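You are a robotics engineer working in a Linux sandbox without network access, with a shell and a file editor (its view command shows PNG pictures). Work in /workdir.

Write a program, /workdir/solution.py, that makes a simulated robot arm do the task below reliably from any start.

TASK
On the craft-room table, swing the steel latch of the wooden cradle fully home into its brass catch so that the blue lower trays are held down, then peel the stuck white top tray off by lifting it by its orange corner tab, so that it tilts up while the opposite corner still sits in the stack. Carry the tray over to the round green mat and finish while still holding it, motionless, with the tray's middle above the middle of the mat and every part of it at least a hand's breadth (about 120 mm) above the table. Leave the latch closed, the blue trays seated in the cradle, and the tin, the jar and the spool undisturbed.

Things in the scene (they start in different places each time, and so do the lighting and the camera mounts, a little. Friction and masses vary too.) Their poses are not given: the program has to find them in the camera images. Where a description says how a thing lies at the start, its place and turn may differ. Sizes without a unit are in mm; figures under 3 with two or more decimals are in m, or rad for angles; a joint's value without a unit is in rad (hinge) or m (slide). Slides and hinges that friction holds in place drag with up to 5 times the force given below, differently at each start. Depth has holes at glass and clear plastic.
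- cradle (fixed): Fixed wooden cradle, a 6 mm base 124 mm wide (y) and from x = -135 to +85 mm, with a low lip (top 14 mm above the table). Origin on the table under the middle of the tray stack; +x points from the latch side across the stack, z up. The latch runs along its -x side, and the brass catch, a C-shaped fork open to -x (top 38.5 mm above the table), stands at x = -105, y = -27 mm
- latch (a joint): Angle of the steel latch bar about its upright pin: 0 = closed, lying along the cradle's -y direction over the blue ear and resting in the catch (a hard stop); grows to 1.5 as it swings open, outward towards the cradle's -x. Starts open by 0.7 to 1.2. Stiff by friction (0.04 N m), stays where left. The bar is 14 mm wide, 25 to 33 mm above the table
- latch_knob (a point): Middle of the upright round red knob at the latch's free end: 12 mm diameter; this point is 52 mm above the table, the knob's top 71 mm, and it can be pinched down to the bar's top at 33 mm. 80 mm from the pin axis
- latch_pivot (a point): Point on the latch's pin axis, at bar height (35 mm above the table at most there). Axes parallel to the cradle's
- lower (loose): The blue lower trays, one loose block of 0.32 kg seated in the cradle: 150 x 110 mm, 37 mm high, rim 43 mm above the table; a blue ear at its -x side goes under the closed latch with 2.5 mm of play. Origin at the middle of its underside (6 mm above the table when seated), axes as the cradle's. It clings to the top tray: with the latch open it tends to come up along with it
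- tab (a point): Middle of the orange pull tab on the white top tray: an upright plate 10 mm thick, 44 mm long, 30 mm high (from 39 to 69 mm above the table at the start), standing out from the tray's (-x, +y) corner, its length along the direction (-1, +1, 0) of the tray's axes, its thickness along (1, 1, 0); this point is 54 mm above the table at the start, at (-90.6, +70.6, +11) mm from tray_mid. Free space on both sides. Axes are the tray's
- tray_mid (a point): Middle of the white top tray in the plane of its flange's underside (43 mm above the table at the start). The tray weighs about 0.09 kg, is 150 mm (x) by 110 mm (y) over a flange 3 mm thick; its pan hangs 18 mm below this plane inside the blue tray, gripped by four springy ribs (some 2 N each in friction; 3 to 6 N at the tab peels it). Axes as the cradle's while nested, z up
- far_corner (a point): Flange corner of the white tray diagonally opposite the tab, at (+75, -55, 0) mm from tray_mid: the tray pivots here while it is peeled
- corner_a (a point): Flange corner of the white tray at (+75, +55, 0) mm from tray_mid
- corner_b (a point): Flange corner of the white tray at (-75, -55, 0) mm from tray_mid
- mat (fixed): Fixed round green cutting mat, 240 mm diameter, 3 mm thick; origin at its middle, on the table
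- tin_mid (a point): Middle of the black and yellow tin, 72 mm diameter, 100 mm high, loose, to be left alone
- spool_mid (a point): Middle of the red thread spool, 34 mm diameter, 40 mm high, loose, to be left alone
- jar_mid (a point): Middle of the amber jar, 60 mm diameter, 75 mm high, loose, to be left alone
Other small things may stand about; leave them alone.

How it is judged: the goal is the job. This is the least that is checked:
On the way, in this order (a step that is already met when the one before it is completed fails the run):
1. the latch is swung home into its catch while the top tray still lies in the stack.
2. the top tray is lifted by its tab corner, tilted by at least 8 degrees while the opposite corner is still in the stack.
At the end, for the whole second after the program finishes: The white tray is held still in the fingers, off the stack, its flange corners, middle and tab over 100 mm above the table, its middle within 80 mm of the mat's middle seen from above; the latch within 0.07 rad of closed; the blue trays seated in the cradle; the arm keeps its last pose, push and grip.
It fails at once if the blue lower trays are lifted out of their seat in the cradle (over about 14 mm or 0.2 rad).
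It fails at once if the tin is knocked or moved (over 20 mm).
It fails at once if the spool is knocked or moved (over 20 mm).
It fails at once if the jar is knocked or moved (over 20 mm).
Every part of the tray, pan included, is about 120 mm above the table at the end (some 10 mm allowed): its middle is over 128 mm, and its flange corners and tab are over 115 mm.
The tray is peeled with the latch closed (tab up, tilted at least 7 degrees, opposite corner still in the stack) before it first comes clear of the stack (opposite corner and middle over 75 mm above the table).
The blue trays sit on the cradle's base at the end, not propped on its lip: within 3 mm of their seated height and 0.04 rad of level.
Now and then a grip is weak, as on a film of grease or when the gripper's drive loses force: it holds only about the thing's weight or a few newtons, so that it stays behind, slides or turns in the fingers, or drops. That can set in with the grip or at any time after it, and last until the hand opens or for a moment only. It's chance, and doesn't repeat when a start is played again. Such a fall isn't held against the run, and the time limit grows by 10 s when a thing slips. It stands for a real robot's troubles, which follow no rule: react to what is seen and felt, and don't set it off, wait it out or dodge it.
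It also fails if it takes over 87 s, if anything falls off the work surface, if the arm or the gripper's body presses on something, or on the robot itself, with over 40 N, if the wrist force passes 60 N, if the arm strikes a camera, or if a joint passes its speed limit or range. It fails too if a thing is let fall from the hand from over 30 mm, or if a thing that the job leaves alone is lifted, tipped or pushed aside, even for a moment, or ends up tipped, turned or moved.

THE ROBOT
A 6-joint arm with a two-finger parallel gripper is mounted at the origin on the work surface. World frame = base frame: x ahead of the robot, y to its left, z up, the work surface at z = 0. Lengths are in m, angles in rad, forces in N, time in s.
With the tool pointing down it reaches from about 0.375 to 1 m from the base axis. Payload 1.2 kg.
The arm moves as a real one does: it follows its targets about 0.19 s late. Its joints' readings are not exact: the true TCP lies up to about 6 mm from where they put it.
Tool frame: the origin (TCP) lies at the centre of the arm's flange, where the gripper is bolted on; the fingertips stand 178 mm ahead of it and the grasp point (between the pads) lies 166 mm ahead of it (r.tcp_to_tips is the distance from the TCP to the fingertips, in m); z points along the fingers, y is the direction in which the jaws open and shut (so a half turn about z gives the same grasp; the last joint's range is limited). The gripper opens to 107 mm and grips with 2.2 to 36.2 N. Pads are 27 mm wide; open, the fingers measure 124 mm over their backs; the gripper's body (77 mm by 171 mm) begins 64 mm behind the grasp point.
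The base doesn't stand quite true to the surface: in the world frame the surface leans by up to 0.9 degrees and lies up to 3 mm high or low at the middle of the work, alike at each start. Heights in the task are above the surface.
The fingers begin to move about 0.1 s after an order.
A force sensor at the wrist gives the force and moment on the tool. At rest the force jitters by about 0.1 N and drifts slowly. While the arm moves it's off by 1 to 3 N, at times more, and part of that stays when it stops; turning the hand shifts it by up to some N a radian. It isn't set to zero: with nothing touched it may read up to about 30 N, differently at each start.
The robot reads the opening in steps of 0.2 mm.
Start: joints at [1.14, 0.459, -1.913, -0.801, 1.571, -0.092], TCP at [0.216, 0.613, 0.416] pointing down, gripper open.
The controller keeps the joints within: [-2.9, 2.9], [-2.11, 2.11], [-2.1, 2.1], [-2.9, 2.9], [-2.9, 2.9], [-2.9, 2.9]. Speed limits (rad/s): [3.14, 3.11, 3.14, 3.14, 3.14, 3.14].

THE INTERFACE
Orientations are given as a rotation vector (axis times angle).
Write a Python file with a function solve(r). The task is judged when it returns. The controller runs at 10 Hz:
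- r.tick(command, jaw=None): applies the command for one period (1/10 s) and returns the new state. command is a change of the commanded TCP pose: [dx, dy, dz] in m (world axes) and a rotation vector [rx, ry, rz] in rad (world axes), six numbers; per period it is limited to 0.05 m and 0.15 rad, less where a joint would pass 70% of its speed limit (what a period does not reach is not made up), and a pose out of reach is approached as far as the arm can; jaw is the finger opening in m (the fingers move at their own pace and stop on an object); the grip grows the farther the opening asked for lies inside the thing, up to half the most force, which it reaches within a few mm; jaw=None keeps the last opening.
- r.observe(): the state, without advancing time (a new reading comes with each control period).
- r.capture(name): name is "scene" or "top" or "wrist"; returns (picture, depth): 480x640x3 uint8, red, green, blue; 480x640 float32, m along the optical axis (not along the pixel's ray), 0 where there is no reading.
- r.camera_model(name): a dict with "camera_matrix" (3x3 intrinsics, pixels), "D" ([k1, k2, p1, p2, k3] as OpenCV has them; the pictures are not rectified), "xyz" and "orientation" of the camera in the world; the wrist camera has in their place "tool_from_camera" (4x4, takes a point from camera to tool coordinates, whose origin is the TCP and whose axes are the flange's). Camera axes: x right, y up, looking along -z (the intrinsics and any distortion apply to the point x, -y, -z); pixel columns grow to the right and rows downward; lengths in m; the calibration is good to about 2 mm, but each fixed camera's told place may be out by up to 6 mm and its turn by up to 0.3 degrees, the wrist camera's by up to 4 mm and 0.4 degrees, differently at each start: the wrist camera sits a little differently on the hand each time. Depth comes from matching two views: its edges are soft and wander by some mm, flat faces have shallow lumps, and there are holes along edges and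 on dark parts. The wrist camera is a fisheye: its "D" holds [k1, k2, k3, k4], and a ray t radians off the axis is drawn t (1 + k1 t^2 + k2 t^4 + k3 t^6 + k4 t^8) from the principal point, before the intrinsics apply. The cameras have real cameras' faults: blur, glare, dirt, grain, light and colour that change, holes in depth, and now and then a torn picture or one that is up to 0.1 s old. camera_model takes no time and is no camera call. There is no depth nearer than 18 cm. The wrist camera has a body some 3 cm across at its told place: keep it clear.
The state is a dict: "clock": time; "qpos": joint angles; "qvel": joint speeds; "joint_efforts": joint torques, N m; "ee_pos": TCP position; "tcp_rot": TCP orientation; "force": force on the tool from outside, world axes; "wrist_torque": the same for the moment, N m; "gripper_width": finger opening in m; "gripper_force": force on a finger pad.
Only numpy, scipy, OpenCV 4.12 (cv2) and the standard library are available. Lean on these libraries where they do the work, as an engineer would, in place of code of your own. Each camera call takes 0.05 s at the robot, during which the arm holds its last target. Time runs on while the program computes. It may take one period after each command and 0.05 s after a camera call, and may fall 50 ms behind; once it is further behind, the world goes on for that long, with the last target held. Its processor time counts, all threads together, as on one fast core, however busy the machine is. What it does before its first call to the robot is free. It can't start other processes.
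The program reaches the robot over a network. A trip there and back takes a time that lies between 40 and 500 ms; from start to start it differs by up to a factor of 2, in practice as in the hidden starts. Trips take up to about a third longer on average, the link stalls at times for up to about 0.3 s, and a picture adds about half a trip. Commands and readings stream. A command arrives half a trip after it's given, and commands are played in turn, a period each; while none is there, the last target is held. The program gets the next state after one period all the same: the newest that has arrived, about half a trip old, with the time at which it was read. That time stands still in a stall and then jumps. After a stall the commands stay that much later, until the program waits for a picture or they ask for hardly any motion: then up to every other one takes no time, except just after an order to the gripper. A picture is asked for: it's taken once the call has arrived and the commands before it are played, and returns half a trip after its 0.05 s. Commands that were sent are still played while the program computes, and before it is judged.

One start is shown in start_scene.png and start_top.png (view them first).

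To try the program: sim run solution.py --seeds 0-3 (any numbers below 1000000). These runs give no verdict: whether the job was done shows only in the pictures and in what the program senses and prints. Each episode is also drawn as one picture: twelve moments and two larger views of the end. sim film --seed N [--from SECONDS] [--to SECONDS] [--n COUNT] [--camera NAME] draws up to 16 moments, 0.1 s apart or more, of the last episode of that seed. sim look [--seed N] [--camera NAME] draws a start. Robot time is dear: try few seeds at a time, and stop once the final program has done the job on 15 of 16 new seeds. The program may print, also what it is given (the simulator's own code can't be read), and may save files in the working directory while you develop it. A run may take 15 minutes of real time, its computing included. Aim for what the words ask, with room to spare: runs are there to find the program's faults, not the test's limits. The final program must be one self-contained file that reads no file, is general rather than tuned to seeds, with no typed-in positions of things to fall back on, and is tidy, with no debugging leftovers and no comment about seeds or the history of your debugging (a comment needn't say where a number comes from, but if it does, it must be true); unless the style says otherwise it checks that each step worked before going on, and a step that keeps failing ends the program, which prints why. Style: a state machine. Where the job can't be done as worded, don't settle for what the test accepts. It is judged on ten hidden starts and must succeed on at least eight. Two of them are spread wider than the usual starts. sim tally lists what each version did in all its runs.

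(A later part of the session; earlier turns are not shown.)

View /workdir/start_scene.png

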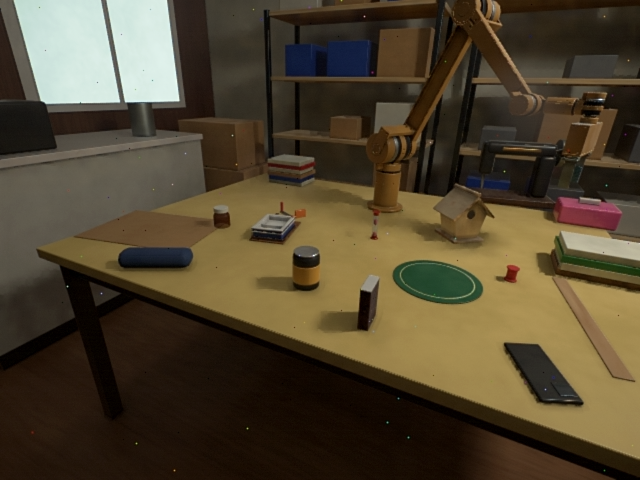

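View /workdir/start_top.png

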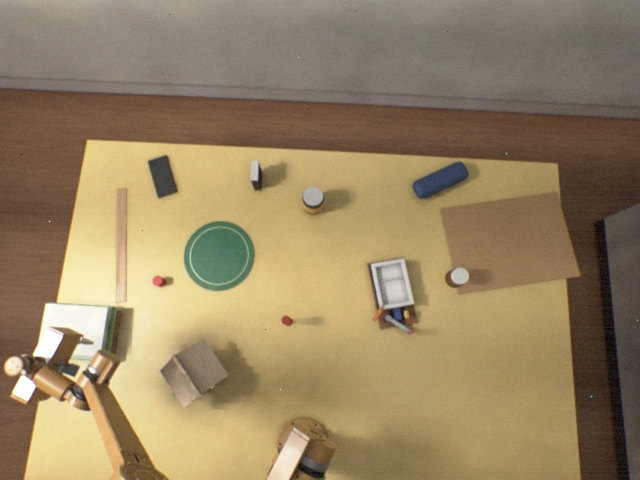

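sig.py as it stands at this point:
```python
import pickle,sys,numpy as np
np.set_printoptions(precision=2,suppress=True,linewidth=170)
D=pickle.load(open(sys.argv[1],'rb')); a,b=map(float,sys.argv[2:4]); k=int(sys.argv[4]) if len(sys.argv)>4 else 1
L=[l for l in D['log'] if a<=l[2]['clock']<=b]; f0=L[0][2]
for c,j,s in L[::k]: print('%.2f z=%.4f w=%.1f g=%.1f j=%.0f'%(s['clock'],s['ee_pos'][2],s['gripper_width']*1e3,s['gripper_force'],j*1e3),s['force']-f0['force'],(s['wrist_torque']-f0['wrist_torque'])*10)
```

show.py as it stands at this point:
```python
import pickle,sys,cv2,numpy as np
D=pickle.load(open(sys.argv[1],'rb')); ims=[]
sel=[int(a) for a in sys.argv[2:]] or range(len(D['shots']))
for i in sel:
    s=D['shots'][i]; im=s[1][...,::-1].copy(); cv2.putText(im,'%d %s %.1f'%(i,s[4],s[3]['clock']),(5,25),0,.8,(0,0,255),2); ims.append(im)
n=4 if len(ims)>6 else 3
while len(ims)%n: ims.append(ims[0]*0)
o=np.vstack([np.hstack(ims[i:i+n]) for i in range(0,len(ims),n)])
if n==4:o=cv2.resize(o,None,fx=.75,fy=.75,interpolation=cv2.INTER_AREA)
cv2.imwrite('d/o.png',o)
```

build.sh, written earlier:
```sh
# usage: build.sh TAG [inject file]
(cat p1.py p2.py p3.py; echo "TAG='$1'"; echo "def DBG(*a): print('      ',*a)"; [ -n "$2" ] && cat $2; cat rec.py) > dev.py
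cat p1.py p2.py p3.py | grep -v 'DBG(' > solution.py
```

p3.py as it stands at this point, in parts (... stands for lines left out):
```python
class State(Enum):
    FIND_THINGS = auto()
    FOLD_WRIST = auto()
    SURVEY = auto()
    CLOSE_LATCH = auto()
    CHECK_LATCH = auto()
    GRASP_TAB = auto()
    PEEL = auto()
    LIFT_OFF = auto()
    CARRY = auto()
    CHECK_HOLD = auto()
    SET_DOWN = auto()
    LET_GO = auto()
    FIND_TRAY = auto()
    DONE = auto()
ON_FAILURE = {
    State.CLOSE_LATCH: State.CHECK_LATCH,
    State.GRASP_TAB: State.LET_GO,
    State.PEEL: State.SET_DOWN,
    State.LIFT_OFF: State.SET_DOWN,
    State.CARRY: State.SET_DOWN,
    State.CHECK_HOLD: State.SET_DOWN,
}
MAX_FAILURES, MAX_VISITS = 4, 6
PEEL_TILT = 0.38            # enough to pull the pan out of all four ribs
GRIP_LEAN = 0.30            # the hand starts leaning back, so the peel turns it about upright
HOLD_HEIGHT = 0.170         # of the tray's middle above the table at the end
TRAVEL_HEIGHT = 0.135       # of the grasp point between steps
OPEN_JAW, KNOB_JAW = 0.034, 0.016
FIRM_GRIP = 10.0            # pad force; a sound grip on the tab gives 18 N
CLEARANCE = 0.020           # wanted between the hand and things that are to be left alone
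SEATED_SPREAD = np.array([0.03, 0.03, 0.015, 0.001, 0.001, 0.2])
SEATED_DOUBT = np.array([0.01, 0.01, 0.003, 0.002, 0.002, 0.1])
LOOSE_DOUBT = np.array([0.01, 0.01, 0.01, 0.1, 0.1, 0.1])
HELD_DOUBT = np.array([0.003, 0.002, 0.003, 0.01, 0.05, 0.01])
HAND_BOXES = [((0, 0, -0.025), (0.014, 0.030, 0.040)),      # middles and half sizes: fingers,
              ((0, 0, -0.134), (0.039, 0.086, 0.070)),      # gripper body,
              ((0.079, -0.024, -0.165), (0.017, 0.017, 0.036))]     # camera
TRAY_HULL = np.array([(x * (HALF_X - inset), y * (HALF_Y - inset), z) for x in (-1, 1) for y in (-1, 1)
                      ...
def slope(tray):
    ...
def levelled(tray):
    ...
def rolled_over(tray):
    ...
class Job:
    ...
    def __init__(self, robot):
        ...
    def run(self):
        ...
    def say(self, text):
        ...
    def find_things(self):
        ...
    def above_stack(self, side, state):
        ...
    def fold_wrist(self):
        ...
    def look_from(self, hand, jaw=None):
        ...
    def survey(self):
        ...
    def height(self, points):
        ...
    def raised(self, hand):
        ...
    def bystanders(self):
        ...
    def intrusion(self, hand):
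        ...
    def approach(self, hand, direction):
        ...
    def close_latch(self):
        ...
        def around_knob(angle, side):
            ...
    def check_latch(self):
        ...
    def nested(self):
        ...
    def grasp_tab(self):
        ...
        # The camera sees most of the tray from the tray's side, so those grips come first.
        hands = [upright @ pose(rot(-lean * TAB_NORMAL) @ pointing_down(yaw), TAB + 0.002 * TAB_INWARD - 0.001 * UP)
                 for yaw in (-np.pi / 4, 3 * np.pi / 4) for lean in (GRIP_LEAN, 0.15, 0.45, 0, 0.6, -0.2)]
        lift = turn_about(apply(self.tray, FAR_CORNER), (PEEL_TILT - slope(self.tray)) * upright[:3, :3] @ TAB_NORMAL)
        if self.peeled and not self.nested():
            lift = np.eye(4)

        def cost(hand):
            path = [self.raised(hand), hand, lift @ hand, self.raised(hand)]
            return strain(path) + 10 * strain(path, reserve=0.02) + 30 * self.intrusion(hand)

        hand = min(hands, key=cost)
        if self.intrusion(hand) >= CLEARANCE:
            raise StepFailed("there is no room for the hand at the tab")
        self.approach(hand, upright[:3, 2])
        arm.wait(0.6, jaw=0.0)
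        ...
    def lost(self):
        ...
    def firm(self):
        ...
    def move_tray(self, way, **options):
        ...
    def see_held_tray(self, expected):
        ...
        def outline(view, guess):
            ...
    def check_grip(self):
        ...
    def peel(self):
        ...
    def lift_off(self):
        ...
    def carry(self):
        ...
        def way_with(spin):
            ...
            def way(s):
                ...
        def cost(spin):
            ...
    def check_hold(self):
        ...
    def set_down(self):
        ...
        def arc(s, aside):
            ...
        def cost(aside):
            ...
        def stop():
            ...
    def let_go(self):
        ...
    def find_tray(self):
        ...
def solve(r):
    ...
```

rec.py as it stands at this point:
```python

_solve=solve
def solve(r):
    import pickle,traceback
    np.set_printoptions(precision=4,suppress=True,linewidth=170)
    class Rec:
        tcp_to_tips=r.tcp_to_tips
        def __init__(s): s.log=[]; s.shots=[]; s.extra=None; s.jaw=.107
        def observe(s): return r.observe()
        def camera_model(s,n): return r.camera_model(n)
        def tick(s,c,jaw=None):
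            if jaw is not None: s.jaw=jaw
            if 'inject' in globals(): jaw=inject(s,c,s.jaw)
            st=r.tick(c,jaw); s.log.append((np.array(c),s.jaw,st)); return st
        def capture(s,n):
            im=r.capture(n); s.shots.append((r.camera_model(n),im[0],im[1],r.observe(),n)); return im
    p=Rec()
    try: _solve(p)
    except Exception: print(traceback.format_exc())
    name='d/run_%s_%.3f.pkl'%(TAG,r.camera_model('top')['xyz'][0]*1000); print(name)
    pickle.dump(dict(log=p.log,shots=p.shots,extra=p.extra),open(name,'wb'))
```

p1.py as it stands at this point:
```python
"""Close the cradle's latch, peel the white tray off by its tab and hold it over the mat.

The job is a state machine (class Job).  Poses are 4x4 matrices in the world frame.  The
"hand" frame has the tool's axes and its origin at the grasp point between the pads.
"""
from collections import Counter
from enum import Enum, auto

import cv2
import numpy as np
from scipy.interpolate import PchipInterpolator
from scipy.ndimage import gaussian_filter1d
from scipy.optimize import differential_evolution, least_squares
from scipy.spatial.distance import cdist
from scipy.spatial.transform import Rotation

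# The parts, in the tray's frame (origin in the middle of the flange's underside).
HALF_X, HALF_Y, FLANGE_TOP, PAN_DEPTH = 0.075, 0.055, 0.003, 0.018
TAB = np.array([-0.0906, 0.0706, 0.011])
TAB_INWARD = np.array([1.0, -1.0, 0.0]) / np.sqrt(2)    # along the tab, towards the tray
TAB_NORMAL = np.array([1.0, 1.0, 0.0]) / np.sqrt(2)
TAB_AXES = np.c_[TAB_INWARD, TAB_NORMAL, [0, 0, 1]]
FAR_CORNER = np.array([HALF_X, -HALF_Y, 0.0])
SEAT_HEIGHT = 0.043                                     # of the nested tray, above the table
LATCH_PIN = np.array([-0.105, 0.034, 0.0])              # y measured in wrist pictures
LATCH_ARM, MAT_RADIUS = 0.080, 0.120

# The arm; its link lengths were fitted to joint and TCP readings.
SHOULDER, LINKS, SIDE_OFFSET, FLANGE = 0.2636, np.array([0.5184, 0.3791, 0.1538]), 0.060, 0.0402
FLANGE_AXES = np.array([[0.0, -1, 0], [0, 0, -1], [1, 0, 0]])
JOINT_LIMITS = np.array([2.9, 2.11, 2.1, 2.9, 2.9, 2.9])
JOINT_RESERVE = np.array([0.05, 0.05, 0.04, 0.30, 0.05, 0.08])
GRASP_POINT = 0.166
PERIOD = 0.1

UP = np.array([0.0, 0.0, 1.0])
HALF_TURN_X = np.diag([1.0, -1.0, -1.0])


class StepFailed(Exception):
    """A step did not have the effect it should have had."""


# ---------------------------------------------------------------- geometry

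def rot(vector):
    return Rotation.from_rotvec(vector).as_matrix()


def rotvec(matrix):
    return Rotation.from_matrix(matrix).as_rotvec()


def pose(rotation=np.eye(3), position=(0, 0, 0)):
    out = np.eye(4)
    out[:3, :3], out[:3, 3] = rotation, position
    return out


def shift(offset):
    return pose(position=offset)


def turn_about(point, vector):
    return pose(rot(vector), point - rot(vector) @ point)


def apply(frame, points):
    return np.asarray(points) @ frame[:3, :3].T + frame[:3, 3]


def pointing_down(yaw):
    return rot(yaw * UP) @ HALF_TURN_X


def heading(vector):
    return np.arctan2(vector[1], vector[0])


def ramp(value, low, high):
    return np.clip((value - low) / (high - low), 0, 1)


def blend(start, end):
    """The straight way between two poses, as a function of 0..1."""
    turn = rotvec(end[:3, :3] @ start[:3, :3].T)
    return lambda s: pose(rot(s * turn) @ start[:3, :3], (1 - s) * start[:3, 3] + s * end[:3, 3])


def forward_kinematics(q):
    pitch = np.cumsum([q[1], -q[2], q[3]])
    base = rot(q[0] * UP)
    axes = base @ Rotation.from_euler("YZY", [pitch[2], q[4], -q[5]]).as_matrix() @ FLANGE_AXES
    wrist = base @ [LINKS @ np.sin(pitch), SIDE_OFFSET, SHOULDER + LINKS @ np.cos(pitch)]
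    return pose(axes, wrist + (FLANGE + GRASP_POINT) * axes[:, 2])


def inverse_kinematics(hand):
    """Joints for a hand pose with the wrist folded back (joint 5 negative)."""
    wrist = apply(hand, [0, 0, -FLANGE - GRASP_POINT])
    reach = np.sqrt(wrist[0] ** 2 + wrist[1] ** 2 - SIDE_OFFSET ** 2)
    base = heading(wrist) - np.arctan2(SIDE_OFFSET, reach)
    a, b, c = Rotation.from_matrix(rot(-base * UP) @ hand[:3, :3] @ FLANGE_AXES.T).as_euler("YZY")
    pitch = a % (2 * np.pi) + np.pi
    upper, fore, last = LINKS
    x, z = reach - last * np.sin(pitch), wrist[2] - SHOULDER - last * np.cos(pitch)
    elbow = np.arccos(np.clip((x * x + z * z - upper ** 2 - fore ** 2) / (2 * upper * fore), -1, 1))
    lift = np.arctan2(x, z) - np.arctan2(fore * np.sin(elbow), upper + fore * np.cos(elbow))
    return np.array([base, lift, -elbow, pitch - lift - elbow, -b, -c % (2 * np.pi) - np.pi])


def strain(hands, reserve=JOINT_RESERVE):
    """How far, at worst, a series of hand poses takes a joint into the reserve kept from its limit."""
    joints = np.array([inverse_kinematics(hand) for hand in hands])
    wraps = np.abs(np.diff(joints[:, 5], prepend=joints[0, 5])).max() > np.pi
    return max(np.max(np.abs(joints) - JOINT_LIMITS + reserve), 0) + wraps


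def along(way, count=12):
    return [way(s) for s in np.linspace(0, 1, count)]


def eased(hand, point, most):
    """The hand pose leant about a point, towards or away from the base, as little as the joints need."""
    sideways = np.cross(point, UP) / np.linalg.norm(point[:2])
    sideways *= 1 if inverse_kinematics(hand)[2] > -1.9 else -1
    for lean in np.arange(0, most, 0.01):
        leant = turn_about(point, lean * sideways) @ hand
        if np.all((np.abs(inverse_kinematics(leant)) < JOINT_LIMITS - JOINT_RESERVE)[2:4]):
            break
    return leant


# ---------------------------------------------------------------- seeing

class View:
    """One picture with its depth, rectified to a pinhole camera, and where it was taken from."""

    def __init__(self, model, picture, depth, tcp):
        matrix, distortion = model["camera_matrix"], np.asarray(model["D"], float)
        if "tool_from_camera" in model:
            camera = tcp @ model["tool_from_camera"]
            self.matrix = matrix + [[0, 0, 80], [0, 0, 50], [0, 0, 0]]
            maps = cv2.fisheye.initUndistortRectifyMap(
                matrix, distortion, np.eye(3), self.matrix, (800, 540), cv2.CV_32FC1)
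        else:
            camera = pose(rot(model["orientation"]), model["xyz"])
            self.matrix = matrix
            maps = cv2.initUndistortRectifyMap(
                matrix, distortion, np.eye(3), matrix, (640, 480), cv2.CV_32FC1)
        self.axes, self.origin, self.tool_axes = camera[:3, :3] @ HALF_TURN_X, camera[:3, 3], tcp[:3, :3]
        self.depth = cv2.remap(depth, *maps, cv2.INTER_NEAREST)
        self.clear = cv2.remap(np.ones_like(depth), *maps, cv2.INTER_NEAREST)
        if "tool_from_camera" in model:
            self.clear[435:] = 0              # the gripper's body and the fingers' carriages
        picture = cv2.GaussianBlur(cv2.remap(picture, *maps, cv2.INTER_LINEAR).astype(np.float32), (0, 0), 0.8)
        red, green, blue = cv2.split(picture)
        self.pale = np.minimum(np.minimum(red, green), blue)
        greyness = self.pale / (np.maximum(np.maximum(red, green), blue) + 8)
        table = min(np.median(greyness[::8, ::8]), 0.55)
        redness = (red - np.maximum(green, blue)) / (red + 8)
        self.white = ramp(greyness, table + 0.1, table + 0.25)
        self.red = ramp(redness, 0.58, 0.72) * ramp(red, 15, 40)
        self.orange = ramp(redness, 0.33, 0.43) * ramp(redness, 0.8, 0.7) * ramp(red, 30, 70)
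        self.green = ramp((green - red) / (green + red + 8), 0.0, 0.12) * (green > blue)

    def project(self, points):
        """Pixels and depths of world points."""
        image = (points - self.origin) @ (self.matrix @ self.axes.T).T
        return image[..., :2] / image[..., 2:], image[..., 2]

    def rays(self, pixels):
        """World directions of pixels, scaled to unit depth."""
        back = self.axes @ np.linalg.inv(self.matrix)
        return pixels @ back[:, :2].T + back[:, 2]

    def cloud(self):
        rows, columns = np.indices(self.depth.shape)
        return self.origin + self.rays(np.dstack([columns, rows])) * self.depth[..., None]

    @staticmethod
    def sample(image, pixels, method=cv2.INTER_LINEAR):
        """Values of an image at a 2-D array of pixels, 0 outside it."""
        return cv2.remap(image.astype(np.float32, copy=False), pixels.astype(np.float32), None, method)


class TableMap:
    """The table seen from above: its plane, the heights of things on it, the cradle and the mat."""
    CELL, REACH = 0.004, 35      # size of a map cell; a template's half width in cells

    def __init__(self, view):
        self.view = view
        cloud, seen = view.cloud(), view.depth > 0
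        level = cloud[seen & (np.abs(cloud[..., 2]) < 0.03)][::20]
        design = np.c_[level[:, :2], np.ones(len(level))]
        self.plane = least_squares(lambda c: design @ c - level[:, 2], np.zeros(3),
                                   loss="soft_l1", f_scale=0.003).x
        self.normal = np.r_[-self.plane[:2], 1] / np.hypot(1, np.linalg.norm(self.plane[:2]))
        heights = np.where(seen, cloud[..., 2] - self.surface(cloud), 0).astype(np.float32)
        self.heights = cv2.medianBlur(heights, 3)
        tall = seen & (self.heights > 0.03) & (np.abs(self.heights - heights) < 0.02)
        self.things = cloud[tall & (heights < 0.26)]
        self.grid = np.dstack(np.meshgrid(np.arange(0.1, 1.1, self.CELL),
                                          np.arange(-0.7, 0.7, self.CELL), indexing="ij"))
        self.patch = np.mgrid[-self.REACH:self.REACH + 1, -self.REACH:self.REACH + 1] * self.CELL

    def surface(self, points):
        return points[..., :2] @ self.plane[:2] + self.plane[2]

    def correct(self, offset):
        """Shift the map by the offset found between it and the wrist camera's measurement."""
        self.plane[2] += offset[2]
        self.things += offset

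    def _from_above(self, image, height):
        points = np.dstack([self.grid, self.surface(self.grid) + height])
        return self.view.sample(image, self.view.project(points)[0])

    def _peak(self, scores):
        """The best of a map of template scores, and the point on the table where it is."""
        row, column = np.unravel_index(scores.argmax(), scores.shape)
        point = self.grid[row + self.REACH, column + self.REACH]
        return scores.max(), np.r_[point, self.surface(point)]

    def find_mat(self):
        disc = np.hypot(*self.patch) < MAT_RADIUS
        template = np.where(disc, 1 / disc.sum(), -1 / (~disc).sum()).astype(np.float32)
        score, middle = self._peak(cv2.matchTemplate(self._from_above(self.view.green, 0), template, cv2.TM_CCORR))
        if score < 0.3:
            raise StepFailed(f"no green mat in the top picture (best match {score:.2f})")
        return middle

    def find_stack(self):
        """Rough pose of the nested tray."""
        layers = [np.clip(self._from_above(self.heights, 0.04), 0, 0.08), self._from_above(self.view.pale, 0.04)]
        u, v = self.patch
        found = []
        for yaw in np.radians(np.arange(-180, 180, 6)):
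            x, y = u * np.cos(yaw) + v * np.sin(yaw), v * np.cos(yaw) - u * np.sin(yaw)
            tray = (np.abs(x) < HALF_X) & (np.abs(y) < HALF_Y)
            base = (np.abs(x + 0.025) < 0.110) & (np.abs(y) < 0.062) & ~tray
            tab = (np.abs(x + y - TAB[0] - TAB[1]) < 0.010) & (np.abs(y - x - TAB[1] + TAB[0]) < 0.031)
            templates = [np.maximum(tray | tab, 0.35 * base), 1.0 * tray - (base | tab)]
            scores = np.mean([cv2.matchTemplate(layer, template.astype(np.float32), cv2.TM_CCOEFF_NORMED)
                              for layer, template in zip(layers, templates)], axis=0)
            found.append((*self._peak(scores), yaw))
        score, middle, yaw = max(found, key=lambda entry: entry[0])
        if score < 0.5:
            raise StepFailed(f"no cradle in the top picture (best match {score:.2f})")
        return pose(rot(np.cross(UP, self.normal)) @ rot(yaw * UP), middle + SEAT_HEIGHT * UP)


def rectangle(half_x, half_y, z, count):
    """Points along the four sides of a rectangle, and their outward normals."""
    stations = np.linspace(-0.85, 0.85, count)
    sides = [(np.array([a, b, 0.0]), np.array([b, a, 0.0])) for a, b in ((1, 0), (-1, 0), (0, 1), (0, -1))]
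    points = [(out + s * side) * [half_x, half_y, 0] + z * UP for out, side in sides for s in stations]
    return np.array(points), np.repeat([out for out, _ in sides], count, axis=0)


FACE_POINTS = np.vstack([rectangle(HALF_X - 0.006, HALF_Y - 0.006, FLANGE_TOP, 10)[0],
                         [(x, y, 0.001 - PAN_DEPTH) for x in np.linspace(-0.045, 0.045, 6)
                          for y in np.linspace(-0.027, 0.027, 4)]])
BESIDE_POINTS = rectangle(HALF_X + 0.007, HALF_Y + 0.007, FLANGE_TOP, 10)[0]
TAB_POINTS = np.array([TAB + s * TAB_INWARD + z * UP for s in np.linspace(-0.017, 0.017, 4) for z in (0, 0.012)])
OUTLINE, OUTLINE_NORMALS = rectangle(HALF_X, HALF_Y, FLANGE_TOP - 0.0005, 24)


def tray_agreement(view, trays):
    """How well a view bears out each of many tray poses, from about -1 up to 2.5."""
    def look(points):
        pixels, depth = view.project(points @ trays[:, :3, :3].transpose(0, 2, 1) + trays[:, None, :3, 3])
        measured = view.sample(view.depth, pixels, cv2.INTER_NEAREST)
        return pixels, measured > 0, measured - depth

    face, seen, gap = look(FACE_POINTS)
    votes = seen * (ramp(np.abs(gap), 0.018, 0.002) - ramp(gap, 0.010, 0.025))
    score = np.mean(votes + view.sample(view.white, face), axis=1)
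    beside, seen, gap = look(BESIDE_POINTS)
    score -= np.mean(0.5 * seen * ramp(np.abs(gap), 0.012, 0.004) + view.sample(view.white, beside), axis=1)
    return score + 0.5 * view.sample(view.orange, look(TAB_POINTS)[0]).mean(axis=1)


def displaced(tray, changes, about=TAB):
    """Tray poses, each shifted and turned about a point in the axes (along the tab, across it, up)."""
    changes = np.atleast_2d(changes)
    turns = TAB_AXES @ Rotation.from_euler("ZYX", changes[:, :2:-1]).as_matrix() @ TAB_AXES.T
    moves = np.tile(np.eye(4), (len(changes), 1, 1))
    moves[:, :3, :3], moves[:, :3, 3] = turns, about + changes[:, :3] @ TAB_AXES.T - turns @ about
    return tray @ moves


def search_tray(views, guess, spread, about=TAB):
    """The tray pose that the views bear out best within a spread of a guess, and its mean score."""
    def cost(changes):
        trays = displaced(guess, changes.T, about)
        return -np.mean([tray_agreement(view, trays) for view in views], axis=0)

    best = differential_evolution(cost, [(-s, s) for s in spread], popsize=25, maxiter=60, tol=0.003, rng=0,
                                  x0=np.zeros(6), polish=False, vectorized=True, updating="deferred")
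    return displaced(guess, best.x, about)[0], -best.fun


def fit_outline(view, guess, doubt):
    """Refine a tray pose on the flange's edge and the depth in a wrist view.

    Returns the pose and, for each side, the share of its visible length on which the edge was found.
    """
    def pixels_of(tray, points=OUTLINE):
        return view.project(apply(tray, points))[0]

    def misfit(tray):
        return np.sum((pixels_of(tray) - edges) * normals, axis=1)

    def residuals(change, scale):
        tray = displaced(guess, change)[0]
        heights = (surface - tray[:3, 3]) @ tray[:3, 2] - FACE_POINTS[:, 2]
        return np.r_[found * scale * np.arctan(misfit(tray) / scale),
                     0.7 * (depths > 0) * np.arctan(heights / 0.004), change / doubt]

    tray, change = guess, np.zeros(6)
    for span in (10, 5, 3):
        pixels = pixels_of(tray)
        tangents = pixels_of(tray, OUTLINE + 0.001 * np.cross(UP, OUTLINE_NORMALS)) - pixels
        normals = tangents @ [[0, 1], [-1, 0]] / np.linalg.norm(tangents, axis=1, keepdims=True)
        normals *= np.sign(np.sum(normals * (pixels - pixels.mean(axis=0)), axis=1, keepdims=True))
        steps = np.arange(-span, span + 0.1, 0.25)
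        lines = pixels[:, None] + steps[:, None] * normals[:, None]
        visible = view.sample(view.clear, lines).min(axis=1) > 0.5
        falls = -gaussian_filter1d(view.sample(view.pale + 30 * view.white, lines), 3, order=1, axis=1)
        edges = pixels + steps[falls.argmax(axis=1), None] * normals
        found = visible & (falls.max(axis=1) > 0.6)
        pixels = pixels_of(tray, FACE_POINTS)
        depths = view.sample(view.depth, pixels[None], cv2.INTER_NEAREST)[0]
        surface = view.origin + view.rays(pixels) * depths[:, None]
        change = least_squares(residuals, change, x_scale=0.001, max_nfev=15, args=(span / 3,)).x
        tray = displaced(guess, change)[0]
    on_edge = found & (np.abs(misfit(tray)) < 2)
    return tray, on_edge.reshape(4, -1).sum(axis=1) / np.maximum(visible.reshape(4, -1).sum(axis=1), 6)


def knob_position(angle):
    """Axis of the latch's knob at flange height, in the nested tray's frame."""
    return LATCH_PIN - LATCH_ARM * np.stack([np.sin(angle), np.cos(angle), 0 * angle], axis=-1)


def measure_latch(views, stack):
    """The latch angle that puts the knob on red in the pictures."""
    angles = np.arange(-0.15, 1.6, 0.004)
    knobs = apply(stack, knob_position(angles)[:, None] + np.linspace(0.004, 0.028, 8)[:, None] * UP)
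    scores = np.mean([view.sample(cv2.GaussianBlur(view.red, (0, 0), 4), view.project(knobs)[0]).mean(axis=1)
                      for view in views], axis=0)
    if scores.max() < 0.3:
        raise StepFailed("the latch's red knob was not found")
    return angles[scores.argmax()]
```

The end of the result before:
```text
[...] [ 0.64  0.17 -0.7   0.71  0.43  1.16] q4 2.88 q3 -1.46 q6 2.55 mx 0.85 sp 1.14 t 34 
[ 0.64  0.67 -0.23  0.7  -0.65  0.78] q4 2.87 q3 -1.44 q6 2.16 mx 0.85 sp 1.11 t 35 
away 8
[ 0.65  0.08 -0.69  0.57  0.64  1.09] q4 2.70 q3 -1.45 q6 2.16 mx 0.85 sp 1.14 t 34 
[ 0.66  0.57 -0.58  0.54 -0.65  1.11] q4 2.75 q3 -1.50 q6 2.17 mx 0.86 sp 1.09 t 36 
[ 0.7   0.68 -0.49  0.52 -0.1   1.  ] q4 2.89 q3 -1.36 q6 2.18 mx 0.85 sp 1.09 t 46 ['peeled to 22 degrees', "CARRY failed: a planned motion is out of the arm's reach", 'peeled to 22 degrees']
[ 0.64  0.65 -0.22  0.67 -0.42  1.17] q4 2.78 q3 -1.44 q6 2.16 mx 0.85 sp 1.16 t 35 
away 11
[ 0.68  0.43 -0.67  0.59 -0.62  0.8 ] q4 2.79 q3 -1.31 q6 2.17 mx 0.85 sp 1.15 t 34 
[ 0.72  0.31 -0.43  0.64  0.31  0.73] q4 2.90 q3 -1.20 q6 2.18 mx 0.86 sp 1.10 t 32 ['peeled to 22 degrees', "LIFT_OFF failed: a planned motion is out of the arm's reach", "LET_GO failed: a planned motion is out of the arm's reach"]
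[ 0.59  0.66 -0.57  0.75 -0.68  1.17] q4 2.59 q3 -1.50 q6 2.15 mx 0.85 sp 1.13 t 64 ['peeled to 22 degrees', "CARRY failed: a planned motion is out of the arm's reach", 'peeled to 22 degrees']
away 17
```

```bash
cd /workdir; python3 - <<'E'
s=open('p3.py').read()
a='''        def cost(hand):
            path = [self.raised(hand), hand, lift @ hand, self.raised(hand)]
            return strain(path) + 10 * strain(path, reserve=0.02) + 30 * self.intrusion(hand)
'''
b='''        outward = pose(rot((heading(self.mat) + 0.3) * UP), self.mat + HOLD_HEIGHT * UP) @ np.linalg.inv(upright)

        def cost(hand):
            paths = [self.raised(hand), hand, lift @ hand], [outward @ hand]
            return 30 * self.intrusion(hand) + sum(strain(path) + 10 * strain(path, reserve=0.02) for path in paths)
'''
assert a in s
s=s.replace("\n"+a,b)
open('p3.py','w').write(s)
E
sh build.sh c
for i in 1 2 3; do OMP_NUM_THREADS=1 python3 t5.py $i > d/t5_$i.txt 2>&1 & done; wait; cat d/t5_*.txt
(cat p1.py p2.py; cat <<'E'
def solve(r):
    np.set_printoptions(precision=3,suppress=True,linewidth=170)
    arm=Arm(r); arm.fold_wrist(pose(pointing_down(np.pi),[.58,0,.21]))
    q=inverse_kinematics(arm.target)
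    for q4,q5 in ((2.7,-1.57),(2.8,-1.57),(2.88,-1.57),(2.88,-1.25),(2.88,-1.85)):
        q[3]=q4;q[4]=q5; arm.swing(forward_kinematics(q),speed=.05,turn_rate=.3); arm.wait(.7); print(q4,q5,arm.state['qpos']-q,arm.state['joint_efforts'])
E
) > ex2.py; sim run ex2.py --seeds 2
```

```text
[ 0.61  0.68 -0.53  0.76 -0.28  0.91] q4 2.82 q3 -1.43 q6 2.16 mx 0.85 sp 1.07 t 34 
[ 0.71  0.18 -0.57  0.51 -0.05  0.75] q4 2.90 q3 -1.51 q6 2.18 mx 0.85 sp 1.02 t 32 
[ 0.64  0.17 -0.7   0.71  0.43  1.16] q4 2.76 q3 -1.46 q6 2.16 mx 0.85 sp 1.06 t 33 
[ 0.64  0.67 -0.23  0.7  -0.65  0.78] q4 2.72 q3 -1.53 q6 2.25 mx 0.85 sp 1.01 t 35 
away 8
[ 0.65  0.08 -0.69  0.57  0.64  1.09] q4 2.70 q3 -1.45 q6 2.16 mx 0.85 sp 1.14 t 34 
[ 0.66  0.57 -0.58  0.54 -0.65  1.11] q4 2.75 q3 -1.50 q6 2.17 mx 0.86 sp 1.09 t 36 
[ 0.7   0.68 -0.49  0.52 -0.1   1.  ] q4 2.89 q3 -1.36 q6 2.18 mx 0.85 sp 1.09 t 46 ['peeled to 22 degrees', "CARRY failed: a planned motion is out of the arm's reach", 'peeled to 22 degrees']
[ 0.64  0.65 -0.22  0.67 -0.42  1.17] q4 2.72 q3 -1.44 q6 2.16 mx 0.85 sp 1.07 t 35 
away 11
[ 0.68  0.43 -0.67  0.59 -0.62  0.8 ] q4 2.79 q3 -1.31 q6 2.17 mx 0.85 sp 1.15 t 34 
[ 0.72  0.31 -0.43  0.64  0.31  0.73] q4 2.90 q3 -1.20 q6 2.18 mx 0.86 sp 1.10 t 32 ['peeled to 22 degrees', "LIFT_OFF failed: a planned motion is out of the arm's reach", "LET_GO failed: a planned motion is out of the arm's reach"]
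[ 0.59  0.66 -0.57  0.75 -0.68  1.17] q4 2.77 q3 -1.52 q6 2.29 mx 0.85 sp 1.13 t 36 
away 17
seed 2: ran (17.54 s)
  peaks (forces smoothed over 0.04 s; joint_speed as a share of its limit): {'wrist_N': 0.4, 'joint_speed': 0.48}
  printed:
    2.7 -1.57 [ 0. -0.  0.  0. -0.  0.] [ -1.318 -25.126   6.742   2.201   0.092  -0.098]
    2.8 -1.57 [ 0.  0.  0.  0. -0.  0.] [ -1.34  -26.354   6.594   2.267   0.103  -0.092]
    2.88 -1.57 [ 0.  0. -0.  0. -0.  0.] [ -1.365 -27.607   6.448   2.301   0.098  -0.041]
    2.88 -1.25 [ 0.  0. -0.  0. -0.  0.] [ -1.098 -29.64    6.215   2.249   0.345   0.068]
    2.88 -1.85 [ 0. -0.  0.  0. -0.  0.] [  0.423 -28.789   5.971   1.967  -0.305   0.072]
seed 2 drawn, picture: /workdir/pics/film_17_2.png
1 run
```

```bash
cd /workdir; sed -i 's/0.04, 0.30, 0.05/0.04, 0.22, 0.05/' p1.py
python3 - <<'E'
s=open('rec.py').read()
s=s.replace("st=r.tick(c,jaw); ","st=r.tick(c,jaw)\n            if getattr(s,'fake',False) and st['gripper_width']>.008: st=dict(st,gripper_force=18.)\n            ")
s=s.replace("def observe(s): return r.observe()","def observe(s): return dict(r.observe(),gripper_force=18.) if getattr(s,'fake',False) else r.observe()")
open('rec.py','w').write(s)
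E
cat > inj.sh <<'E'
# name seed state delay_ticks jaw duration_ticks grease
cat > d/inj_$1.py <<F
_o=Job.$3
def _w(self):
    r=self.arm.robot
    if not hasattr(r,'k0'): r.k0=len(r.log)
    return _o(self)
Job.$3=_w
def inject(s,c,jaw):
    s.fake=False
    if not hasattr(s,'k0') or getattr(s,'over',False): return jaw
    if jaw>0: s.over=True; return jaw
    k=len(s.log)-s.k0-$4
    if k==0: print('INJECT',s.log[-1][2]['clock'])
    s.fake=$7 and 0<=k<$6+6
    return $5 if 0<=k<$6 else jaw
F
(cat p1.py p2.py p3.py; echo "TAG='i$1'"; echo "def DBG(*a): print('      ',*a)"; cat d/inj_$1.py rec.py) > dev_$1.py
sim run dev_$1.py --seeds $2 > d/out_$1.txt 2>&1
E
sh inj.sh A 9 carry 14 0.014 999 False; sh inj.sh B 10 carry 8 0.0097 999 True; sh inj.sh C 11 carry 16 0.0104 2 False; sh inj.sh D 12 lift_off 8 0.0097 999 True;  cat d/out_[A-D].txt
```

```text
seed 9: ran (67.07 s, 2.35 s of it while the program computed)
  peaks (forces smoothed over 0.04 s; joint_speed as a share of its limit): {'wrist_N': 7.78, 'joint_speed': 0.44}
  printed:
           survey [0.5888 0.2479 0.0456] [1. 1. 1. 1.]
           survey [0.5865 0.2457 0.0451] [1. 1. 1. 1.]
           offset [-0.0009 -0.0013  0.    ] [ 0.5237 -0.0892  0.0002] 0.2575197595393396
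    [ 11.8 s] stack at [0.588 0.247 0.045], latch open by 0.75 rad
           push -1 -0.064 7.0317866209448905 0.0
    [ 22.2 s] the latch is home (0.002 rad)
           grasp [ 0.5254  0.9744 -1.4193  2.1688 -1.3208 -2.1066] 0.00985 18.094368875026703 0.0
             outline [1.     0.9583 1.     1.    ] [-0.0003  0.0004 -0.0005] 0.00163430668435538
    [ 30.9 s] peeled to 22 degrees
             outline [1. 1. 1. 1.] [-0.0001  0.0001 -0.0002] 0.06991272090037053
    INJECT 34.5583
             outline [0.     0.25   0.125  0.0769] [-0.0022 -0.0023  0.0004] -0.02687168522266795
             wide 0.0006393379648611253 [-0.0157 -0.0039 -0.0194] 1.5257639344158733
             outline [0.1667 0.125  0.0417 0.25  ] [-0.0175 -0.0054 -0.0188] 1.5220097985824224
    [ 35.9 s] CARRY failed: the tray turned 1.65 rad and slid 29 mm in the fingers
           set down False 0 1.5468488406592682 [0. 0. 0.]
           refind [0.5537 0.2232 0.0122] 0.7376622548531907 [0.2917 0.5833 0.25   0.7917] [0.554  0.2344 0.031 ] [-0.0579 -0.2211  0.9735] False
    [ 48.4 s] FIND_TRAY failed: the tray was not recognised (score 0.7, 48% of its outline)
           refind [0.5638 0.0736 0.0158] 2.49952702063071 [1.     0.9583 1.     1.    ] [0.5614 0.0756 0.021 ] [-0.009  -0.0308  0.9995] False
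    [ 55.3 s] the latch is home (0.018 rad)
           grasp [ 0.1074  1.0443 -1.509   2.3131 -1.6768 -2.391 ] 0.00985 18.094206154346466 0.0
             outline [0.     0.9583 1.     0.6667] [-0.0001  0.0005 -0.0007] -0.004459216631865053
             outline [0.     0.9583 1.     0.6667] [ 0.0003 -0.0004  0.0002] 0.013095963344583144
             outline [0.     0.9583 1.     0.6667] [-0.0001  0.      0.    ] -0.00011357591416129124
           still 0.0004709683806123424 [-0.2122  0.7705 -1.6145  2.4769 -1.7103 -2.4024]
    [ 65.7 s] done: the tray is held 0 mm off the mat's middle, its lowest part 150 mm above the table
    d/run_iA_316.034.pkl
seed 9 drawn, picture: /workdir/pics/film_18_9.png
1 run
seed 10: ran (40.23 s, 0.59 s of it while the program computed)
  peaks (forces smoothed over 0.04 s; joint_speed as a share of its limit): {'wrist_N': 9.87, 'joint_speed': 0.42}
  printed:
           survey [ 0.5767 -0.2831  0.0381] [1. 1. 1. 1.]
           survey [ 0.5844 -0.2812  0.0385] [1. 1. 1. 1.]
           offset [0.0021 0.0034 0.    ] [0.5485 0.1259 0.0003] -0.30686399219038396
    [ 12.0 s] stack at [ 0.581 -0.282  0.038], latch open by 1.04 rad
           push -1 -0.07600000000000001 8.172222400386817 0.0
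    [ 23.7 s] the latch is home (-0.018 rad)
           grasp [-0.3917  0.928  -1.5267  2.037  -1.3862 -2.4617] 0.00985 18.08778941631317 0.0
             outline [1.     0.8333 1.     1.    ] [ 0.0014 -0.0002 -0.0022] -0.006364182634439441
    [ 32.4 s] peeled to 21 degrees
             outline [1. 1. 1. 1.] [ 0.0002 -0.0001  0.0006] 0.0012864336843544572
    INJECT 35.6
             outline [1.     0.9167 1.     1.    ] [-0.0001  0.0004  0.0005] 0.004839772960980466
             outline [1.     0.9167 1.     1.    ] [ 0.0001 -0.0001  0.0003] 0.0028451795105516545
           still 0.0005593711050386058 [ 0.359   0.6793 -1.6548  2.2112 -1.3262 -2.1996]
    [ 38.8 s] done: the tray is held 0 mm off the mat's middle, its lowest part 151 mm above the table
    d/run_iB_342.518.pkl
seed 10 drawn, picture: /workdir/pics/film_19_10.png
1 run
seed 11: ran (60.78 s, 2.13 s of it while the program computed)
  peaks (forces smoothed over 0.04 s; joint_speed as a share of its limit): {'wrist_N': 8.9, 'joint_speed': 0.41}
  printed:
           survey [ 0.5633 -0.263   0.0397] [1. 1. 1. 1.]
           survey [ 0.5628 -0.2561  0.038 ] [1. 1. 1. 1.]
           offset [ 0.0031 -0.0016  0.    ] [0.507  0.3164 0.0006] -0.41777791062167835
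    [ 12.1 s] stack at [ 0.563 -0.26   0.039], latch open by 0.77 rad
           push -1 -0.07200000000000001 7.696020458507182 0.0
    [ 22.9 s] the latch is home (-0.010 rad)
           grasp [-0.3311  0.9277 -1.5497  2.0509 -1.3465 -2.2913] 0.00985 18.097633123397827 0.0
             outline [1.     0.8333 1.     1.    ] [ 0.0009  0.0011 -0.0019] -0.0058753691481178705
    [ 31.8 s] peeled to 21 degrees
             outline [1.     0.9583 1.     1.    ] [ 0.0003 -0.0003  0.0007] 0.003007285527283113
    INJECT 35.6583
    [ 36.5 s] CARRY failed: the tab slipped out of the fingers
           refind [0.5395 0.0008 0.0147] 2.4995043833858275 [1.     0.9583 1.     1.    ] [0.5393 0.0054 0.016 ] [-0.0213  0.0082  0.9997] False
    [ 43.9 s] the latch is home (-0.014 rad)
           grasp [-0.005   1.0292 -1.5435  2.2583 -1.7578  1.0429] 0.00985 18.09680700302124 0.011847414170462202
             outline [0. 0. 0. 0.] [ 0. -0.  0.] -2.168404344971009e-19
             wide 0.5209832755779408 [ 0.0064 -0.001  -0.0034] -0.03714715271066529
             outline [0. 0. 0. 0.] [ 0.0064 -0.001  -0.0034] -0.037147152710665286
             outline [0. 0. 0. 0.] [0. 0. 0.] -1.0842021724855044e-19
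             wide 0.5850407331184178 [ 0.0025 -0.0016  0.0049] 0.042795836831956584
             outline [0. 0. 0. 0.] [ 0.0025 -0.0016  0.0049] 0.04279583683195658
             outline [0. 0. 0. 0.] [0. 0. 0.] -2.168404344971009e-19
             wide 0.5684176821645391 [ 0.001  -0.0018  0.0037] 0.03517594913875495
             outline [0. 0. 0. 0.] [ 0.001  -0.0018  0.0037] 0.03517594913875495
           still 0.0006962720697472058 [ 0.5508  0.8808 -1.3275  2.6007 -1.7469  1.0655]
    [ 59.1 s] done: the tray is held 0 mm off the mat's middle, its lowest part 151 mm above the table
    d/run_iC_312.676.pkl
seed 11 drawn, picture: /workdir/pics/film_20_11.png
1 run
seed 12: ran (40.04 s, 0.65 s of it while the program computed)
  peaks (forces smoothed over 0.04 s; joint_speed as a share of its limit): {'wrist_N': 8.35, 'joint_speed': 0.38}
  printed:
           survey [0.4903 0.2587 0.0473] [1. 1. 1. 1.]
           survey [0.4917 0.2552 0.0481] [1.     0.9583 1.     1.    ]
           offset [-0.0015  0.001   0.    ] [ 0.571  -0.095   0.0005] -0.2823656547441353
    [ 13.3 s] stack at [0.491 0.257 0.048], latch open by 0.81 rad
           push -1 -0.064 7.0490609733850444 0.0
    [ 24.1 s] the latch is home (0.006 rad)
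           grasp [ 0.6825  1.0502 -1.3236  2.3907 -1.2871 -1.3837] 0.010047 18.08123141527176 0.0
             outline [1.     0.9583 1.     1.    ] [-0.0006  0.0001 -0.0004] 0.0004782787100194863
    [ 32.7 s] peeled to 22 degrees
    INJECT 33.5167
             outline [1. 1. 1. 1.] [ 0.0002 -0.      0.0004] 0.0033762024558362824
             outline [1.     0.8333 1.     1.    ] [ 0.0001 -0.0002 -0.0017] -0.007741280359166655
             outline [1. 1. 1. 1.] [-0.0002 -0.0002  0.0002] 0.0009578569362374105
           still 0.00038321909320905567 [ 0.0323  0.9282 -1.2124  2.6208 -1.2708 -1.4058]
    [ 38.6 s] done: the tray is held 0 mm off the mat's middle, its lowest part 150 mm above the table
    d/run_iD_325.164.pkl
seed 12 drawn, picture: /workdir/pics/film_21_12.png
1 run
```

```bash
cd /workdir; python3 sig.py d/run_iA_316.034.pkl 30.5 33.4; python3 show.py d/run_iC_312.676.pkl 5 6 7 8 9 10 11 12 13 14 19 20 21 22;
```

View /workdir/d/o.png

```text
30.52 z=0.2942 w=9.8 g=18.1 j=0 [0. 0. 0.] [0. 0. 0.]
30.62 z=0.2946 w=9.8 g=18.1 j=0 [ 0.71 -0.26  0.44] [-0.2   0.06 -0.04]
30.72 z=0.2948 w=9.8 g=18.1 j=0 [ 0.21 -0.34  0.22] [-0.29  0.11 -0.23]
30.99 z=0.2948 w=9.8 g=18.1 j=0 [ 0.28 -0.16  0.1 ] [-0.28  0.12 -0.26]
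31.09 z=0.2949 w=9.8 g=18.1 j=0 [ 0.2  -0.12  0.43] [ 0.03  0.48 -0.33]
31.19 z=0.2944 w=9.8 g=18.1 j=0 [-0.2   0.21  0.27] [ 0.16  0.39 -0.07]
31.29 z=0.2945 w=9.8 g=18.1 j=0 [ 0.05 -0.03 -0.22] [-0.05  0.5  -0.19]
31.39 z=0.2955 w=9.8 g=18.1 j=0 [-0.23 -0.49  0.29] [-0.09  0.59 -0.17]
31.49 z=0.2967 w=9.8 g=18.1 j=0 [-0.09 -0.26  0.43] [ 0.05  0.84 -0.23]
31.59 z=0.2978 w=9.8 g=18.1 j=0 [ 0.47 -0.29 -0.57] [ 0.52  1.62 -0.17]
31.69 z=0.2986 w=9.8 g=18.1 j=0 [ 0.15  0.72 -0.54] [ 0.42  1.88 -0.24]
31.79 z=0.2991 w=9.8 g=18.1 j=0 [-0.16 -0.2  -0.37] [ 0.73  2.13 -0.2 ]
31.89 z=0.2995 w=9.8 g=18.1 j=0 [-0.21 -0.2  -0.1 ] [ 0.74  2.43 -0.17]
31.99 z=0.2998 w=9.8 g=18.1 j=0 [ 0.73 -0.43 -0.4 ] [ 0.9   2.52 -0.1 ]
32.09 z=0.2999 w=9.8 g=18.1 j=0 [ 0.27  0.23 -0.83] [ 0.89  2.8  -0.22]
32.19 z=0.2999 w=9.8 g=18.1 j=0 [ 0.41  0.83 -0.41] [ 1.    3.01 -0.24]
32.29 z=0.2998 w=9.8 g=18.1 j=0 [ 0.37 -0.21 -0.33] [ 1.15  3.28 -0.12]
32.39 z=0.2996 w=9.8 g=18.1 j=0 [ 0.12  0.05 -0.15] [ 1.36  3.49 -0.16]
32.49 z=0.2993 w=9.8 g=18.1 j=0 [ 0.14 -0.04 -0.44] [ 1.3   3.63 -0.09]
32.59 z=0.2991 w=9.8 g=18.1 j=0 [-0.19  0.15 -0.1 ] [ 1.5   3.99 -0.07]
32.69 z=0.2989 w=9.8 g=18.1 j=0 [0.13 0.1  0.03] [1.47 4.1  0.06]
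32.79 z=0.2987 w=9.8 g=18.1 j=0 [ 0.09 -0.36 -0.13] [ 1.56  3.96 -0.14]
32.89 z=0.2986 w=9.8 g=18.1 j=0 [ 0.2  -0.38 -0.13] [ 1.61  4.15 -0.17]
33.26 z=0.2986 w=9.8 g=18.1 j=0 [ 0.33 -0.34 -0.11] [ 1.47  3.96 -0.21]
33.36 z=0.2987 w=9.8 g=18.1 j=0 [ 0.1  -0.51 -0.39] [ 1.46  3.92 -0.16]
```

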